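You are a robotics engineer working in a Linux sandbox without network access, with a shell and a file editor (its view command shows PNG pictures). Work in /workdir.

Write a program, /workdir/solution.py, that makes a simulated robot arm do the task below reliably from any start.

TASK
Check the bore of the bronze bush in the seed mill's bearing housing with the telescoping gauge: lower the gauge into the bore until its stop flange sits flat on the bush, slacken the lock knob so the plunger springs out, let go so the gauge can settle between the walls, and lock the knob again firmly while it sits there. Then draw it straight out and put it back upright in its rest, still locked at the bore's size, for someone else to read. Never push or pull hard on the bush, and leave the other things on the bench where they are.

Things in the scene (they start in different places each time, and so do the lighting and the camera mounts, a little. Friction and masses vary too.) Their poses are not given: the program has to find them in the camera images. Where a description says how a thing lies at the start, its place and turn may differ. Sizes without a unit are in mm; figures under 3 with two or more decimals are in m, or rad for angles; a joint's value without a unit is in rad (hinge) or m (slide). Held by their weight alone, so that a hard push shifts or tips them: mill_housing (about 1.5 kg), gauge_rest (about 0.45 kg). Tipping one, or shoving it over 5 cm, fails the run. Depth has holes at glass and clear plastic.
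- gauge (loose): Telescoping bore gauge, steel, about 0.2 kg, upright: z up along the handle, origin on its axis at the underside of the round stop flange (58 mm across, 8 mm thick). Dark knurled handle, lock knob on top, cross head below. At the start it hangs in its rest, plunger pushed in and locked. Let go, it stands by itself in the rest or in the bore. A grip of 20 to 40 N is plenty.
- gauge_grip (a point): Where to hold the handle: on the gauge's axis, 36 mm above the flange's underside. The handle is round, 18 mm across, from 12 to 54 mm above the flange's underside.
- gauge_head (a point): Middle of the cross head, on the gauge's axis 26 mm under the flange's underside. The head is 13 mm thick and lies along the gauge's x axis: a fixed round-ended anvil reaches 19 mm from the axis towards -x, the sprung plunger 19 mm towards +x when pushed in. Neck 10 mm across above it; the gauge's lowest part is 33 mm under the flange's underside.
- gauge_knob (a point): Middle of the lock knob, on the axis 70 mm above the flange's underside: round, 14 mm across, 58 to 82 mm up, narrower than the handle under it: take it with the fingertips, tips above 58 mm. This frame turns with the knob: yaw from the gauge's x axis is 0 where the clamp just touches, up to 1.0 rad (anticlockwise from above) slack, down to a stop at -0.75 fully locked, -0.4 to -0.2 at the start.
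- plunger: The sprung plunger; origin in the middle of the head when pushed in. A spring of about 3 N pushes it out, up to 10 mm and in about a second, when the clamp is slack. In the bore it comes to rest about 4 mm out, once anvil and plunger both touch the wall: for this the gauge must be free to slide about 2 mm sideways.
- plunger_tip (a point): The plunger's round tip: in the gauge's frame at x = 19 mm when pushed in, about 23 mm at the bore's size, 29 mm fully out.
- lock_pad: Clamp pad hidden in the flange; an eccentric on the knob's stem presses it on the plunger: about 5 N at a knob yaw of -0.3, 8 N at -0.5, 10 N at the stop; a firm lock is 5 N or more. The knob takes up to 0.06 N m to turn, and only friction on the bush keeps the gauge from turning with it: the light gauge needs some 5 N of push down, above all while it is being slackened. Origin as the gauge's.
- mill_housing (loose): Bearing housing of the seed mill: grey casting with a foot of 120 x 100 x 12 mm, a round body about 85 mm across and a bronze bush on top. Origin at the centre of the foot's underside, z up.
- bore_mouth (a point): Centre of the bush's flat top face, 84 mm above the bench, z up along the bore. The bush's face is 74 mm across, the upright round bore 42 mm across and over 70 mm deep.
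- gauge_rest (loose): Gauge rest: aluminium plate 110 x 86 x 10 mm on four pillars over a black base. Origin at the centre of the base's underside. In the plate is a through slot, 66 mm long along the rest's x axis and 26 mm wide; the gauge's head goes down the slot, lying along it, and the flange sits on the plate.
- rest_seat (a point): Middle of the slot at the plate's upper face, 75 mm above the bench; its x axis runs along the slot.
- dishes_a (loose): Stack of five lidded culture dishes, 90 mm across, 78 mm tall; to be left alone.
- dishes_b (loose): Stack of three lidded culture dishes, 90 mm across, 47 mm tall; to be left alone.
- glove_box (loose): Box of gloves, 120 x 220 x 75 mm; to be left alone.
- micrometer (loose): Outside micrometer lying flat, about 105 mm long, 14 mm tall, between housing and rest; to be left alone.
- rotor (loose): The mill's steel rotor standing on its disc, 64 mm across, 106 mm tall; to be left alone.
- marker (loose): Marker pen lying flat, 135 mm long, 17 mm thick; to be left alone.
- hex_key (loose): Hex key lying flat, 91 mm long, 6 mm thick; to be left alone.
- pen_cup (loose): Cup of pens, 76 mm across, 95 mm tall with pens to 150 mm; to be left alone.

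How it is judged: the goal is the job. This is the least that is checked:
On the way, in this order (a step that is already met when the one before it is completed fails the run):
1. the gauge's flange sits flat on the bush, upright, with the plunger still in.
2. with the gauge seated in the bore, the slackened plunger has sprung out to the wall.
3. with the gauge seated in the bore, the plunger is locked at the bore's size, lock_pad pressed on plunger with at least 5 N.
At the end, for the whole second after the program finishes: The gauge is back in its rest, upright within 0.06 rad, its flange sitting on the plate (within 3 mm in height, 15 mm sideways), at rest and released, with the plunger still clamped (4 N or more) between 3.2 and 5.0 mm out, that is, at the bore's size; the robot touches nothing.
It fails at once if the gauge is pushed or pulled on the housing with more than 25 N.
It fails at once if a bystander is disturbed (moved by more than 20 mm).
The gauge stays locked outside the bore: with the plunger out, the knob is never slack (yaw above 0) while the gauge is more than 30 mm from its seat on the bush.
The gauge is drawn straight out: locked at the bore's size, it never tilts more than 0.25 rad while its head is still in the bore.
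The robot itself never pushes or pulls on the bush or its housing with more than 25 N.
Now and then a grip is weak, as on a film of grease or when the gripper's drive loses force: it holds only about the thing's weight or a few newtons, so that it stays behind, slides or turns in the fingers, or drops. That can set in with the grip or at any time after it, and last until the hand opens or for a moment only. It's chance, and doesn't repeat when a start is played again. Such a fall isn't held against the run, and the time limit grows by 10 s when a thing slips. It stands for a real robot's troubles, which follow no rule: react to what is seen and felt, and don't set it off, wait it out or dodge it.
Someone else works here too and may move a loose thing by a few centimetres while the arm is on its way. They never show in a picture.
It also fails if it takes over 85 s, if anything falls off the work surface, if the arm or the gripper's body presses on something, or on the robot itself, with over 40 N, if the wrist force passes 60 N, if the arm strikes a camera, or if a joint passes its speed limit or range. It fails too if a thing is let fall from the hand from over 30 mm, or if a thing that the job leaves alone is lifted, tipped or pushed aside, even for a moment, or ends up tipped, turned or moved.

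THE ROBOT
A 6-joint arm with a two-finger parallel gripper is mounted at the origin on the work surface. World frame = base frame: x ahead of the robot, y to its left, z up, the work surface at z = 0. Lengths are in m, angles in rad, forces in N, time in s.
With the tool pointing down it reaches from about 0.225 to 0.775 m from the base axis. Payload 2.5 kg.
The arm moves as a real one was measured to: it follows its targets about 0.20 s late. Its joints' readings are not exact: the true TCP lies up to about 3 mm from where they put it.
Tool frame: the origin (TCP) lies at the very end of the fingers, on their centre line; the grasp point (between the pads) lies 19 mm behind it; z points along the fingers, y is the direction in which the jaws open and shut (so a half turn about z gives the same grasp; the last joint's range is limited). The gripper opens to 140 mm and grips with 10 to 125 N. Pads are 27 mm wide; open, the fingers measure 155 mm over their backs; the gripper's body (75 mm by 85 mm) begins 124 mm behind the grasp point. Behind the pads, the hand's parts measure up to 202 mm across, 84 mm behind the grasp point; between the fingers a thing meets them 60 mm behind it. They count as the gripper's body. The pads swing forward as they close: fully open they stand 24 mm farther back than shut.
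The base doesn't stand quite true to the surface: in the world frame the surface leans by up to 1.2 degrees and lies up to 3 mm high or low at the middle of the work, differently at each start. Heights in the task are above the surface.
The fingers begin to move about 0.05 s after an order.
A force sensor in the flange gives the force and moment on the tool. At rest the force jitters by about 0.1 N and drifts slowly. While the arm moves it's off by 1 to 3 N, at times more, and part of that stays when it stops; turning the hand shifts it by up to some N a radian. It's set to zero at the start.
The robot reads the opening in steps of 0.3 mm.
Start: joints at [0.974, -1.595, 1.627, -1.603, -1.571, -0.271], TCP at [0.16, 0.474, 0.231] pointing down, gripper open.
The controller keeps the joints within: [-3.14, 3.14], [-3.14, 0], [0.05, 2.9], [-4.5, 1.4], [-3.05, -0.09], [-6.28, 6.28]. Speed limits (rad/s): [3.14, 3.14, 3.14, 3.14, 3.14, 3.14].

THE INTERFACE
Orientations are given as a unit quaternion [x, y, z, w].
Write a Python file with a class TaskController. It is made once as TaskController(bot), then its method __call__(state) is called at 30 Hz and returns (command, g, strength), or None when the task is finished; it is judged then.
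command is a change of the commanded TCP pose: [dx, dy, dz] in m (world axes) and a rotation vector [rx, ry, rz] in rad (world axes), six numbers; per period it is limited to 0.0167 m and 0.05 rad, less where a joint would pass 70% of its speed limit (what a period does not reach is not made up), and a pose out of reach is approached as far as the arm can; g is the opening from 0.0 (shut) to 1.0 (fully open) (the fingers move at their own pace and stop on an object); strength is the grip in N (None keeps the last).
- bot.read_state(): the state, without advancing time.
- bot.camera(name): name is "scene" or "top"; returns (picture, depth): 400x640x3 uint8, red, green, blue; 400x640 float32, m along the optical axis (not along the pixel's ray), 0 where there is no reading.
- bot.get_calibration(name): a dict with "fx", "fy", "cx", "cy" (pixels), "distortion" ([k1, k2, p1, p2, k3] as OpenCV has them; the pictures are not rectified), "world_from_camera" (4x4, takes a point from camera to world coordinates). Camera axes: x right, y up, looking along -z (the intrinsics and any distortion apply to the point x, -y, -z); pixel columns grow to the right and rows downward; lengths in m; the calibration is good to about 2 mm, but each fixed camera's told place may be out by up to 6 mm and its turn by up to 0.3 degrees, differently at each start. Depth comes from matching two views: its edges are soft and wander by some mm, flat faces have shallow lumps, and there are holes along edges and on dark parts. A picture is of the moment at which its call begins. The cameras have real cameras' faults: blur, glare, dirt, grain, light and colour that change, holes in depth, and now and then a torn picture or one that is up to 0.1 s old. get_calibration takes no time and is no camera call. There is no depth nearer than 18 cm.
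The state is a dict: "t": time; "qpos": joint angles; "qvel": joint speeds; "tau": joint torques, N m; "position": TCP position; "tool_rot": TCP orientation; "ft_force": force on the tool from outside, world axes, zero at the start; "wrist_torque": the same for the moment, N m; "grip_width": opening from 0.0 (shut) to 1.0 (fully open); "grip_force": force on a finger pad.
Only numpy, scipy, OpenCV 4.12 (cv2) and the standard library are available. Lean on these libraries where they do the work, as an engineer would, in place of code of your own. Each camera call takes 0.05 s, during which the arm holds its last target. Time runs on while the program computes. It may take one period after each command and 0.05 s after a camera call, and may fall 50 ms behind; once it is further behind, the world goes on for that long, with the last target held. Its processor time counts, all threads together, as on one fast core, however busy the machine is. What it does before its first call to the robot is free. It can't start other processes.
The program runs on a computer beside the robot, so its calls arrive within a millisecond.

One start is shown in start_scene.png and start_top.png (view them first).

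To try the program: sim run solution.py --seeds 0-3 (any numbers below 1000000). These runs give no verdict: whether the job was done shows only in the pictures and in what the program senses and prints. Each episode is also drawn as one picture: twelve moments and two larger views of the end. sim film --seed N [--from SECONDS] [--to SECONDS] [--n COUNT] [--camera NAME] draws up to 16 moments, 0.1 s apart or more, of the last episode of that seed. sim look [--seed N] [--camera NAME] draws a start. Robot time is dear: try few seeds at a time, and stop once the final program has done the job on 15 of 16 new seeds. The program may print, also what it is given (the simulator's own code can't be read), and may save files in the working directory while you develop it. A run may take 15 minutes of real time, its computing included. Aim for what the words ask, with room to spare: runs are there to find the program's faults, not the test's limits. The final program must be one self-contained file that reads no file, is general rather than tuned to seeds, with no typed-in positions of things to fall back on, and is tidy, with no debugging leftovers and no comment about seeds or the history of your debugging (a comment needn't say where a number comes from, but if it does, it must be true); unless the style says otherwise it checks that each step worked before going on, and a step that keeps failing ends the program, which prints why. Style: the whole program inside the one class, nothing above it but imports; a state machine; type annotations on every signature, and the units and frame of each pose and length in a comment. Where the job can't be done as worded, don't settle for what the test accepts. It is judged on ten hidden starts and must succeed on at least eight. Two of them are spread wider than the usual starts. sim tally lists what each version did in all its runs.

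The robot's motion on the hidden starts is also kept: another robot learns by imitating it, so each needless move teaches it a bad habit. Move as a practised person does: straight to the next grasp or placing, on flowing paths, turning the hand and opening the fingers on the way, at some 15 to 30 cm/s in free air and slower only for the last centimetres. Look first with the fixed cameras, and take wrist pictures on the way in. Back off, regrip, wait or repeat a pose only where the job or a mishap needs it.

View /workdir/start_scene.png

View /workdir/start_top.png

```bash
cd /workdir; ls -la; sim --help; sim run --help; sim film --help; sim look --help; nproc; python3 -V
```

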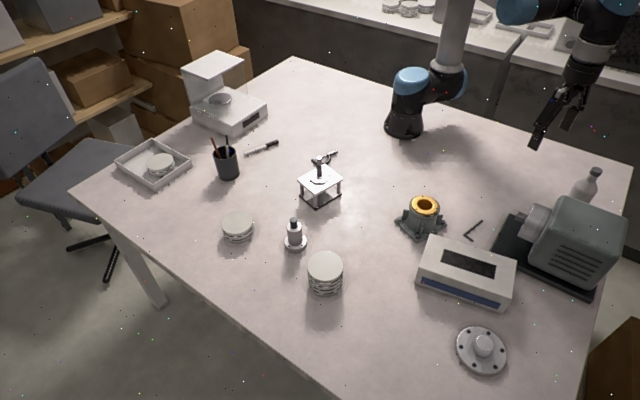

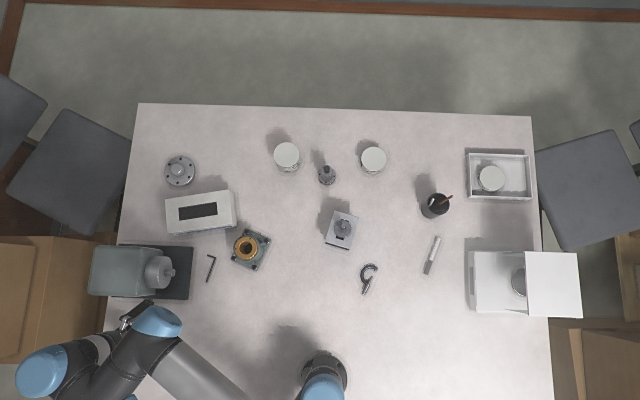

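```text
total 592
drwxr-xr-x  3 agent agent   4096 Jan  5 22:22 .
drwxr-xr-x 23 root  root    4096 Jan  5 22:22 ..
drwxr-xr-x  2 agent agent   4096 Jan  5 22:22 pics
-rw-r--r--  1 agent agent 293626 Jan  1  1970 start_scene.png
-rw-r--r--  1 agent agent 295241 Jan  1  1970 start_top.png
usage: sim [-h] {run,look,film,tally} ...

positional arguments:
  {run,look,film,tally}

options:
  -h, --help            show this help message and exit
usage: sim run [-h] [--seeds SEEDS] [--film] program

positional arguments:
  program

options:
  -h, --help     show this help message and exit
  --seeds SEEDS
  --film
usage: sim film [-h] [--seed SEED] [--from START] [--to STOP] [--n N]
                [--camera CAMERA]

options:
  -h, --help       show this help message and exit
  --seed SEED
  --from START
  --to STOP
  --n N
  --camera CAMERA
usage: sim look [-h] [--seed SEED] [--camera CAMERA]

options:
  -h, --help       show this help message and exit
  --seed SEED
  --camera CAMERA
4
Python 3.13.15
```

```bash
cd /workdir; mkdir -p data; cat > grab.py <<'E'
import numpy as np, pickle, os, time
class TaskController:
    def __init__(s, bot):
        s.bot=bot
    def __call__(s, st):
        d={'st':st}
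        for n in ('scene','top'):
            d[n]=[s.bot.camera(n) for i in range(4)]
            d[n+'_cal']=s.bot.get_calibration(n)
        k='%.5f'%np.array(d['top_cal']['world_from_camera'])[0,3]
        pickle.dump(d,open('/workdir/data/g_%s.pkl'%k,'wb'))
        print(k,st,d['scene_cal'],d['top_cal'])
        return None
E
time sim run grab.py --seeds 0-5; ls data pics
```

```text
seed 0: ran (1.7 s)
  peaks (forces smoothed over 0.04 s; joint_speed as a share of its limit): {'wrist_N': 0.02, 'joint_speed': 0.0}
  printed:
    0.32830 {'t': 0.0, 'qpos': array([ 0.973692, -1.5945  ,  1.627212, -1.6035  , -1.5708  , -0.271308]), 'qvel': array([ 0.00149511, -0.00111628, -0.00381661, -0.00072022, -0.00304176,
           -0.00025987]), 'tau': array([ 1.52810066e-02, -2.29648648e+01, -2.36780012e+01, -2.65729182e+00,
           -1.40618878e-02,  1.35842124e-02]), 'position': array([0.16003141, 0.47370273, 0.23119296]), 'tool_rot': array([ 8.12423327e-01,  5.83068039e-01, -3.27745441e-06,  3.15678315e-06]), 'ft_force': array([0., 0., 0.]), 'wrist_torque': array([-8.28329200e-05, -1.16548565e-03,  7.05014389e-04]), 'grip_force': 0.0, 'grip_width': 0.9996428571428572} {'fx': 391.42, 'fy': 390.97, 'cx': 319.06, 'cy': 198.53, 'distortion': array([-0.05472,  0.0615 ,  0.0004 ,  0.00075, -0.02051]), 'world_from_camera': array([[-0.61256553, -0.57521305,  0.54211938,  1.16849116],
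           [ 0.79023478, -0.46051802,  0.40429215,  0.46556497],
           [ 0.01710162,  0.67605703,  0.73665082,  0.91527962],
           [ 0.        ,  0.        ,  0.        ,  1.        ]])} {'fx': 359.50000000000006, 'fy': 359.11111111111114, 'cx': 327.5388888888889, 'cy': 200.0, 'distortion': array([-5.457e-02,  6.415e-02,  2.800e-04, -1.000e-05, -2.073e-02]), 'world_from_camera': array([[-0.0240656 ,  0.97394907, -0.22548628,  0.32829824],
           [-0.99962097, -0.02645992, -0.00760195, -0.00547592],
           [-0.01337026,  0.22521787,  0.97421668,  1.22382367],
           [ 0.        ,  0.        ,  0.        ,  1.        ]])}
seed 1: ran (1.7 s)
  peaks (forces smoothed over 0.04 s; joint_speed as a share of its limit): {'wrist_N': 0.03, 'joint_speed': 0.0}
  printed:
    0.33099 {'t': 0.0, 'qpos': array([ 0.973704, -1.5945  ,  1.6272  , -1.6035  , -1.5708  , -0.271296]), 'qvel': array([-0.000606  ,  0.00073317, -0.00308716, -0.00017349,  0.00347473,
            0.00271495]), 'tau': array([-4.41899903e-01, -2.21817151e+01, -2.37089591e+01, -2.68852853e+00,
            1.09992603e-02,  3.15155071e-02]), 'position': array([0.16002813, 0.47370819, 0.23119886]), 'tool_rot': array([8.12423327e-01, 5.83068039e-01, 2.35633857e-06, 1.09265109e-06]), 'ft_force': array([0., 0., 0.]), 'wrist_torque': array([0.01350864, 0.00900524, 0.0050902 ]), 'grip_force': 0.0, 'grip_width': 0.9996428571428572} {'fx': 391.42, 'fy': 390.97, 'cx': 319.06, 'cy': 198.53, 'distortion': array([-0.05472,  0.0615 ,  0.0004 ,  0.00075, -0.02051]), 'world_from_camera': array([[-0.5845557 , -0.57569077,  0.57172963,  1.18526189],
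           [ 0.81121112, -0.42789924,  0.3985458 ,  0.45525857],
           [ 0.01520354,  0.69676566,  0.71713769,  0.85882848],
           [ 0.        ,  0.        ,  0.        ,  1.        ]])} {'fx': 359.50000000000006, 'fy': 359.11111111111114, 'cx': 327.5388888888889, 'cy': 200.0, 'distortion': array([-5.457e-02,  6.415e-02,  2.800e-04, -1.000e-05, -2.073e-02]), 'world_from_camera': array([[-3.85920568e-02,  9.75367592e-01, -2.17183593e-01,
             3.30985710e-01],
           [-9.99221620e-01, -3.94460650e-02,  4.03363950e-04,
             2.00848467e-02],
           [-8.17360999e-03,  2.17030108e-01,  9.76130690e-01,
             1.24642533e+00],
           [ 0.00000000e+00,  0.00000000e+00,  0.00000000e+00,
             1.00000000e+00]])}
seed 2: ran (1.7 s)
  peaks (forces smoothed over 0.04 s; joint_speed as a share of its limit): {'wrist_N': 0.04, 'joint_speed': 0.0}
  printed:
    0.31741 {'t': 0.0, 'qpos': array([ 0.973704, -1.5945  ,  1.6272  , -1.6035  , -1.5708  , -0.271296]), 'qvel': array([-0.00097363, -0.00137811,  0.00270011,  0.00077731,  0.00238687,
           -0.00272948]), 'tau': array([ 1.25704220e-01, -2.32299761e+01, -2.36658405e+01, -2.64902457e+00,
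           -7.73356124e-03, -2.44092234e-02]), 'position': array([0.16002813, 0.47370819, 0.23119886]), 'tool_rot': array([8.12423327e-01, 5.83068039e-01, 2.35633857e-06, 1.09265109e-06]), 'ft_force': array([0., 0., 0.]), 'wrist_torque': array([-0.00020737,  0.00196251,  0.00147992]), 'grip_force': 0.0, 'grip_width': 0.9996428571428572} {'fx': 391.42, 'fy': 390.97, 'cx': 319.06, 'cy': 198.53, 'distortion': array([-0.05472,  0.0615 ,  0.0004 ,  0.00075, -0.02051]), 'world_from_camera': array([[-0.60673152, -0.58363542,  0.53967264,  1.18431291],
           [ 0.7948727 , -0.43916362,  0.4187036 ,  0.46942917],
           [-0.00736566,  0.68301172,  0.73037027,  0.90143277],
           [ 0.        ,  0.        ,  0.        ,  1.        ]])} {'fx': 359.50000000000006, 'fy': 359.11111111111114, 'cx': 327.5388888888889, 'cy': 200.0, 'distortion': array([-5.457e-02,  6.415e-02,  2.800e-04, -1.000e-05, -2.073e-02]), 'world_from_camera': array([[-0.09550772,  0.96794956, -0.23227552,  0.31741181],
           [-0.9953635 , -0.09553548,  0.01115643,  0.01837385],
           [-0.01139169,  0.2322641 ,  0.97258605,  1.24623716],
           [ 0.        ,  0.        ,  0.        ,  1.        ]])}
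seed 3: ran (1.7 s)
  peaks (forces smoothed over 0.04 s; joint_speed as a share of its limit): {'wrist_N': 0.03, 'joint_speed': 0.0}
  printed:
    0.31012 {'t': 0.0, 'qpos': array([ 0.973704, -1.5945  ,  1.6272  , -1.6035  , -1.570788, -0.271296]), 'qvel': array([-0.00171943,  0.00171952,  0.00035897,  0.00166332, -0.0008689 ,
           -0.00177788]), 'tau': array([ 5.49542670e-01, -2.33837162e+01, -2.36655086e+01, -2.60646502e+00,
            4.29441554e-02, -4.81375700e-03]), 'position': array([0.16002472, 0.47371051, 0.23119886]), 'tool_rot': array([ 8.12423327e-01,  5.83068039e-01,  2.92167189e-07, -4.54110400e-06]), 'ft_force': array([0., 0., 0.]), 'wrist_torque': array([-0.0106346 ,  0.00166567,  0.00810703]), 'grip_force': 0.0, 'grip_width': 0.9996428571428572} {'fx': 391.42, 'fy': 390.97, 'cx': 319.06, 'cy': 198.53, 'distortion': array([-0.05472,  0.0615 ,  0.0004 ,  0.00075, -0.02051]), 'world_from_camera': array([[-0.60263163, -0.59628333,  0.5303596 ,  1.16881721],
           [ 0.79790572, -0.43900256,  0.41306563,  0.46125758],
           [-0.01347493,  0.67210337,  0.74033471,  0.9069225 ],
           [ 0.        ,  0.        ,  0.        ,  1.        ]])} {'fx': 359.50000000000006, 'fy': 359.11111111111114, 'cx': 327.5388888888889, 'cy': 200.0, 'distortion': array([-5.457e-02,  6.415e-02,  2.800e-04, -1.000e-05, -2.073e-02]), 'world_from_camera': array([[ 0.08974303,  0.97166995, -0.21864056,  0.31011922],
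           [-0.99595683,  0.08843996, -0.01575981,  0.01171109],
           [ 0.00402323,  0.21917089,  0.97567819,  1.24105385],
           [ 0.        ,  0.        ,  0.        ,  1.        ]])}
seed 4: ran (1.7 s)
  peaks (forces smoothed over 0.04 s; joint_speed as a share of its limit): {'wrist_N': 0.04, 'joint_speed': 0.0}
  printed:
    0.32611 {'t': 0.0, 'qpos': array([ 0.973704, -1.5945  ,  1.6272  , -1.6035  , -1.5708  , -0.271296]), 'qvel': array([-0.00053939,  0.00087009, -0.0015779 , -0.00156219, -0.0023205 ,
            0.00086894]), 'tau': array([-3.21471250e-01, -2.22695844e+01, -2.37350848e+01, -2.67978131e+00,
           -4.33388394e-02, -1.85308550e-02]), 'position': array([0.16002813, 0.47370819, 0.23119886]), 'tool_rot': array([8.12423327e-01, 5.83068039e-01, 2.35633857e-06, 1.09265109e-06]), 'ft_force': array([0., 0., 0.]), 'wrist_torque': array([ 0.0018865 , -0.00352837,  0.01651106]), 'grip_force': 0.0, 'grip_width': 0.9996428571428572} {'fx': 391.42, 'fy': 390.97, 'cx': 319.06, 'cy': 198.53, 'distortion': array([-0.05472,  0.0615 ,  0.0004 ,  0.00075, -0.02051]), 'world_from_camera': array([[-5.87048749e-01, -5.71604686e-01,  5.73272927e-01,
             1.19475106e+00],
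           [ 8.09550911e-01, -4.13587702e-01,  4.16620373e-01,
             4.94673865e-01],
           [-1.04352468e-03,  7.08670089e-01,  7.05539237e-01,
             8.88559134e-01],
           [ 0.00000000e+00,  0.00000000e+00,  0.00000000e+00,
             1.00000000e+00]])} {'fx': 359.50000000000006, 'fy': 359.11111111111114, 'cx': 327.5388888888889, 'cy': 200.0, 'distortion': array([-5.457e-02,  6.415e-02,  2.800e-04, -1.000e-05, -2.073e-02]), 'world_from_camera': array([[ 0.08173769,  0.97156261, -0.22222744,  0.32610582],
           [-0.99663154,  0.08117083, -0.01169888,  0.01002476],
           [ 0.0066722 ,  0.22243512,  0.97492466,  1.25174331],
           [ 0.        ,  0.        ,  0.        ,  1.        ]])}
seed 5: ran (1.7 s)
  peaks (forces smoothed over 0.04 s; joint_speed as a share of its limit): {'wrist_N': 0.02, 'joint_speed': 0.0}
  printed:
    0.32078 {'t': 0.0, 'qpos': array([ 0.973704, -1.5945  ,  1.6272  , -1.603512, -1.5708  , -0.271308]), 'qvel': array([ 0.00107164,  0.00370858, -0.00159002, -0.00302362,  0.00163007,
            0.00021414]), 'tau': array([ 1.85454411e-02, -2.33411964e+01, -2.37054154e+01, -2.61901619e+00,
           -5.67475865e-02,  1.57516483e-02]), 'position': array([0.16003045, 0.47371161, 0.23120006]), 'tool_rot': array([ 8.12419828e-01,  5.83072913e-01,  7.99009950e-06, -9.71472346e-07]), 'ft_force': array([0., 0., 0.]), 'wrist_torque': array([-0.0158901 , -0.00558872, -0.00135565]), 'grip_force': 0.0, 'grip_width': 0.9996428571428572} {'fx': 391.42, 'fy': 390.97, 'cx': 319.06, 'cy': 198.53, 'distortion': array([-0.05472,  0.0615 ,  0.0004 ,  0.00075, -0.02051]), 'world_from_camera': array([[-0.62897217, -0.55794359,  0.54138061,  1.17482973],
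           [ 0.77684667, -0.47798361,  0.40992795,  0.44810874],
           [ 0.03005439,  0.67840299,  0.73407501,  0.90008955],
           [ 0.        ,  0.        ,  0.        ,  1.        ]])} {'fx': 359.50000000000006, 'fy': 359.11111111111114, 'cx': 327.5388888888889, 'cy': 200.0, 'distortion': array([-5.457e-02,  6.415e-02,  2.800e-04, -1.000e-05, -2.073e-02]), 'world_from_camera': array([[-0.10003883,  0.96995639, -0.22175852,  0.32077876],
           [-0.99478029, -0.10200727,  0.00258865,  0.00937427],
           [-0.02011011,  0.22085997,  0.97509818,  1.23263912],
           [ 0.        ,  0.        ,  0.        ,  1.        ]])}
6 run
data:
g_0.31012.pkl
g_0.31741.pkl
g_0.32078.pkl
g_0.32611.pkl
g_0.32830.pkl
g_0.33099.pkl

pics:

real	0m13.286s
user	0m0.025s
sys	0m0.004s
```

```bash
cd /workdir; cat > ex.py <<'E'
import numpy as np, pickle, glob, cv2
def cloud(d,c):
    K=np.array([[c['fx'],0,c['cx']],[0,c['fy'],c['cy']],[0,0,1]])
    u,v=np.meshgrid(np.arange(640.),np.arange(400.))
    n=cv2.undistortPoints(np.stack([u,v],-1).reshape(-1,1,2),K,c['distortion']).reshape(400,640,2)
    p=np.stack([n[...,0]*d,-n[...,1]*d,-d],-1)
    T=c['world_from_camera']
    return p@T[:3,:3].T+T[:3,3]
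def proj(P,c):
    K=np.array([[c['fx'],0,c['cx']],[0,c['fy'],c['cy']],[0,0,1]])
    T=c['world_from_camera']
    q=((np.reshape(P,(-1,3))-T[:3,3])@T[:3,:3])*[1,-1,-1]
    return cv2.projectPoints(q,np.zeros(3),np.zeros(3),K,c['distortion'])[0].reshape(-1,2)
if __name__=='__main__':
    ks=['0.32830','0.33099','0.31741','0.31012','0.32611','0.32078']
    rows=[]
    for k in ks:
        d=pickle.load(open(f'data/g_{k}.pkl','rb'))
        rows.append(np.hstack([d['top'][0][0],d['scene'][0][0]]))
    cv2.imwrite('a.png',np.vstack(rows[1:4])[...,::-1]);cv2.imwrite('a2.png',np.vstack(rows[4:])[...,::-1])
    d=pickle.load(open(f'data/g_{ks[0]}.pkl','rb'))
    rows=[]
    for n,(x,y) in (('top',(210,180)),('scene',(270,140))):
        im,dp=d[n][0]
        P=cloud(dp,d[n+'_cal'])
        h=cv2.applyColorMap(np.clip((P[...,2]+.02)/.19*255,0,255).astype('u1'),cv2.COLORMAP_TURBO); h[dp==0]=0
        rows.append(np.hstack([cv2.resize(a[y:y+110,x:x+180],None,fx=5,fy=5,interpolation=cv2.INTER_NEAREST) for a in (im[...,::-1],h)]))
    cv2.imwrite('b.png',np.vstack(rows))
E
python3 ex.py
```

View /workdir/a.png

View /workdir/b.png

View /workdir/a2.png

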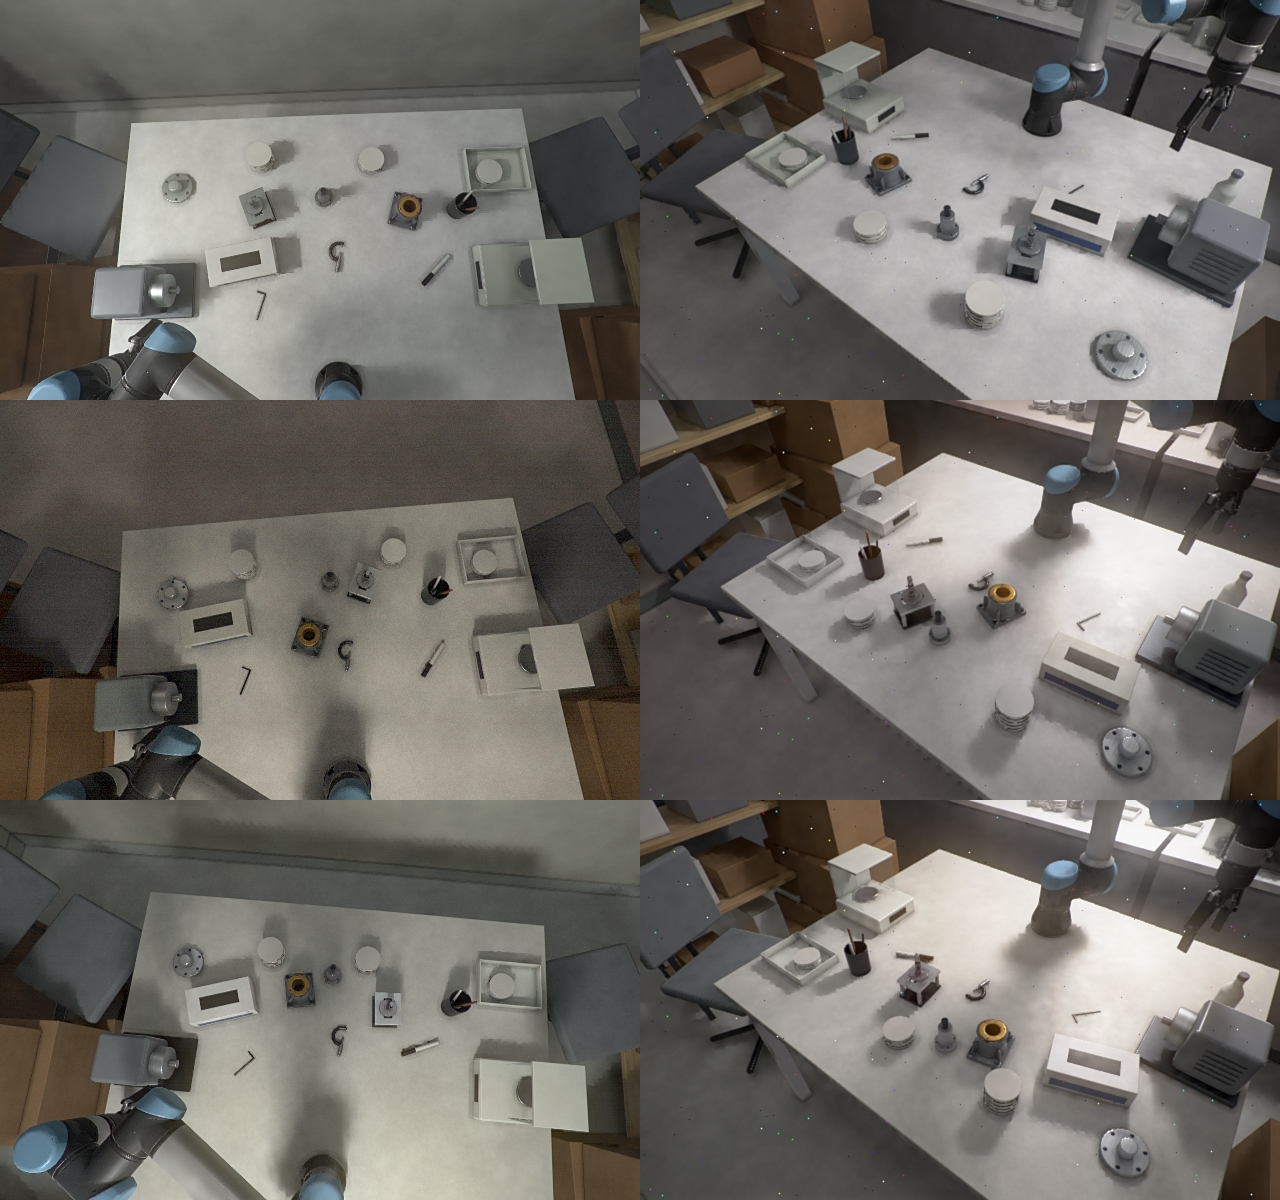

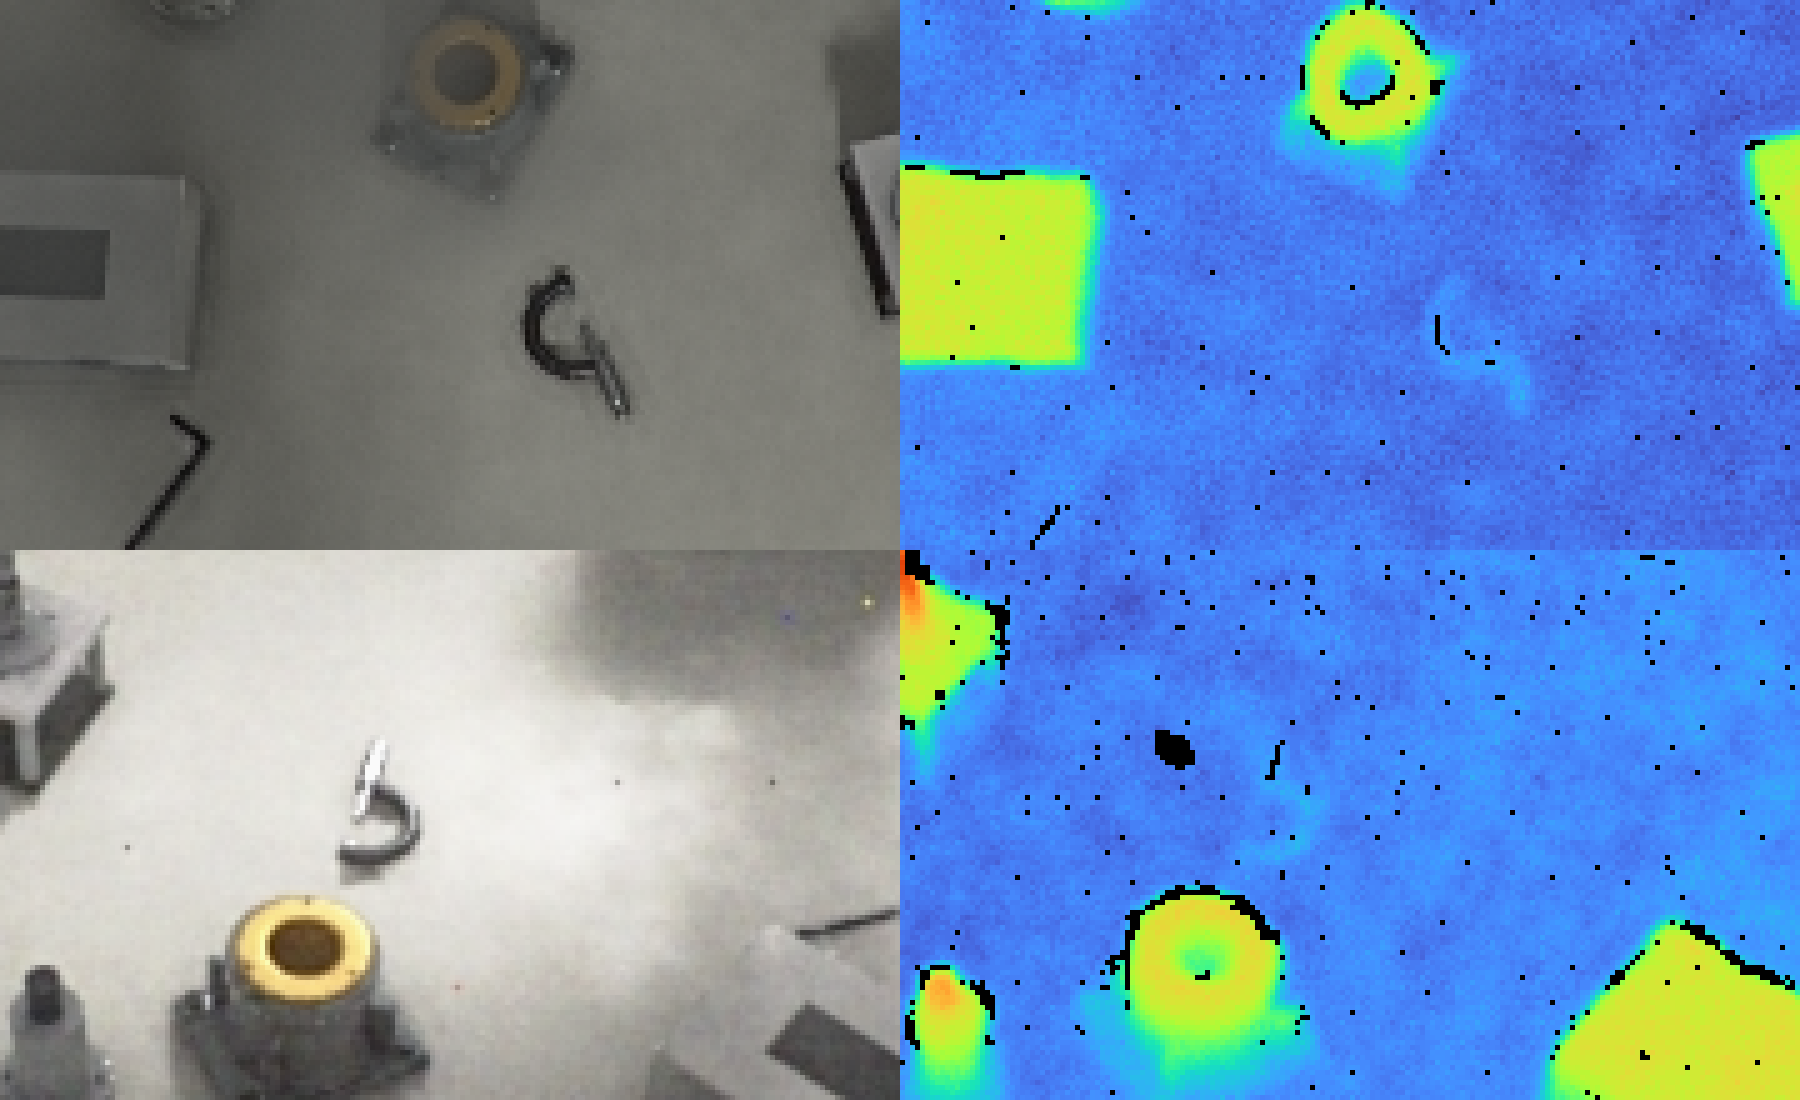

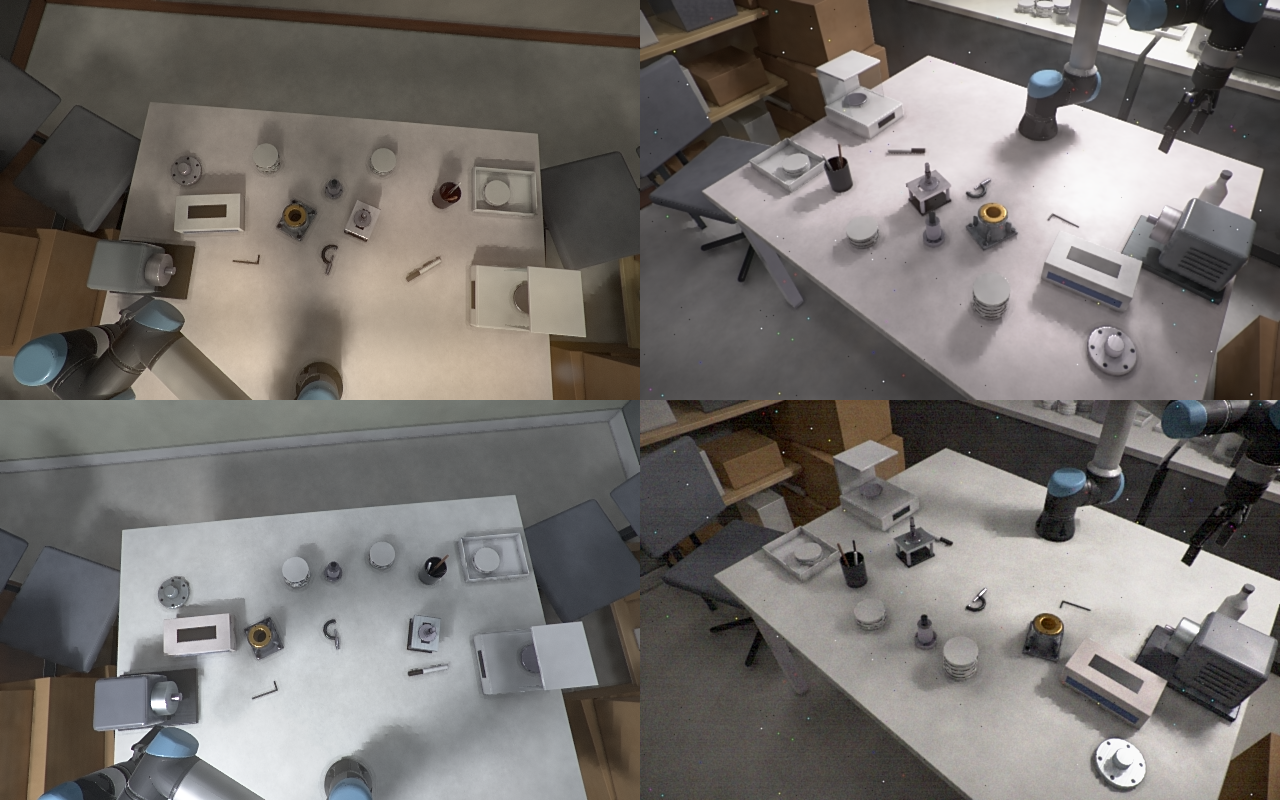

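```bash
cd /workdir; cat > ex2.py <<'E'
from ex import *
ks=['0.32830','0.33099','0.31741','0.31012','0.32611','0.32078']
def plane(P,dp):
    m=(dp>0)&(P[...,0]>.2)&(P[...,0]<.8)&(abs(P[...,1])<.45)&(abs(P[...,2])<.03)
    Q=P[m];A=np.c_[Q[:,:2]-[.5,0],np.ones(len(Q))];k=np.ones(len(Q),bool)
    for t in (.01,.006,.004,.004):
        c=np.linalg.lstsq(A[k],Q[k,2],rcond=None)[0];k=abs(A@c-Q[:,2])<t
    return c,np.std((A@c-Q[:,2])[k])
rows={'top':[],'scene':[]}
for k in ks:
    d=pickle.load(open(f'data/g_{k}.pkl','rb'))
    for n in ('scene','top'):
        im,dp=d[n][0];P=cloud(dp,d[n+'_cal']);c,s=plane(P,dp)
        H=P[...,2]-(P[...,0]-.5)*c[0]-P[...,1]*c[1]-c[2]
        dd=d[n][1][1]-dp
        m=(dp>0)&(P[...,0]>.3)&(P[...,0]<.75)&(abs(P[...,1])<.32)&(H>.115)&(H<.2)
        if n=='scene': g=np.median(P[m],0)
        print(k,n,(c*1000).round(1),round(s*1e3,2),'tnoise',np.median(abs(dd[abs(H)<.01]))*1e3,m.sum(),np.median(P[m],0).round(4),H[m].max())
        x,y=proj([g[0],g[1],.07],d[n+'_cal'])[0].astype(int)-36
        h=cv2.applyColorMap(np.clip((H+.02)/.19*255,0,255).astype('u1'),cv2.COLORMAP_TURBO); h[dp==0]=0
        rows[n].append(np.hstack([cv2.resize(a[y:y+72,x:x+72],None,fx=6,fy=6,interpolation=i) for a,i in ((im[...,::-1],cv2.INTER_CUBIC),(h,0))]))
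A=np.hstack([np.vstack(rows[n]) for n in rows])
cv2.imwrite('a.png',A[:1296]);cv2.imwrite('b.png',A[1296:])
E
python3 ex2.py; sim film --seed 0 --camera x; ls pics
```

View /workdir/a.png

View /workdir/b.png

```text
0.32830 scene [-6.3 13.2 10.7] 2.02 tnoise 2.9443502 29 [ 0.5103 -0.22    0.1346] 0.146297319123088
0.32830 top [-0.3 12.2  6.8] 2.04 tnoise 2.4775863 28 [ 0.518  -0.2144  0.138 ] 0.15115579962598732
0.33099 scene [-15.1   2.   -3.3] 1.98 tnoise 2.8076172 53 [0.5949 0.255  0.126 ] 0.15433643343441916
0.33099 top [-19.2   4.1   3.7] 2.05 tnoise 2.571702 23 [0.5846 0.2608 0.1384] 0.14785987846427062
0.31741 scene [ 4.5 20.7 -5.2] 2.01 tnoise 2.9927492 31 [ 0.6535 -0.1218  0.1259] 0.15376972671365252
0.31741 top [ 6.1 14.   4.1] 2.06 tnoise 2.543509 30 [ 0.6517 -0.128   0.1351] 0.1494328955216357
0.31012 scene [20.8  3.9 -2.4] 2.01 tnoise 2.9238462 44 [ 0.5665 -0.1617  0.1288] 0.15434576606902625
0.31012 top [19.3  2.6 -0. ] 2.05 tnoise 2.5606155 20 [ 0.5594 -0.1653  0.1325] 0.14902132391419817
0.32611 scene [-15.2  -1.8   2.4] 2.02 tnoise 3.1452775 35 [ 0.543  -0.0959  0.131 ] 0.15017502995751938
0.32611 top [-14.   -3.3  -1.6] 2.07 tnoise 2.6032329 21 [ 0.5381 -0.0942  0.1323] 0.1491926041296183
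0.32078 scene [-1.9 14.9  0.1] 2.0 tnoise 2.9123425 21 [ 0.4466 -0.3119  0.1275] 0.14820956556118614
0.32078 top [-0.6 18.3 -3.3] 2.04 tnoise 2.5357008 29 [ 0.4418 -0.3045  0.1192] 0.14907686632962175
refused: cameras: scene, top
```

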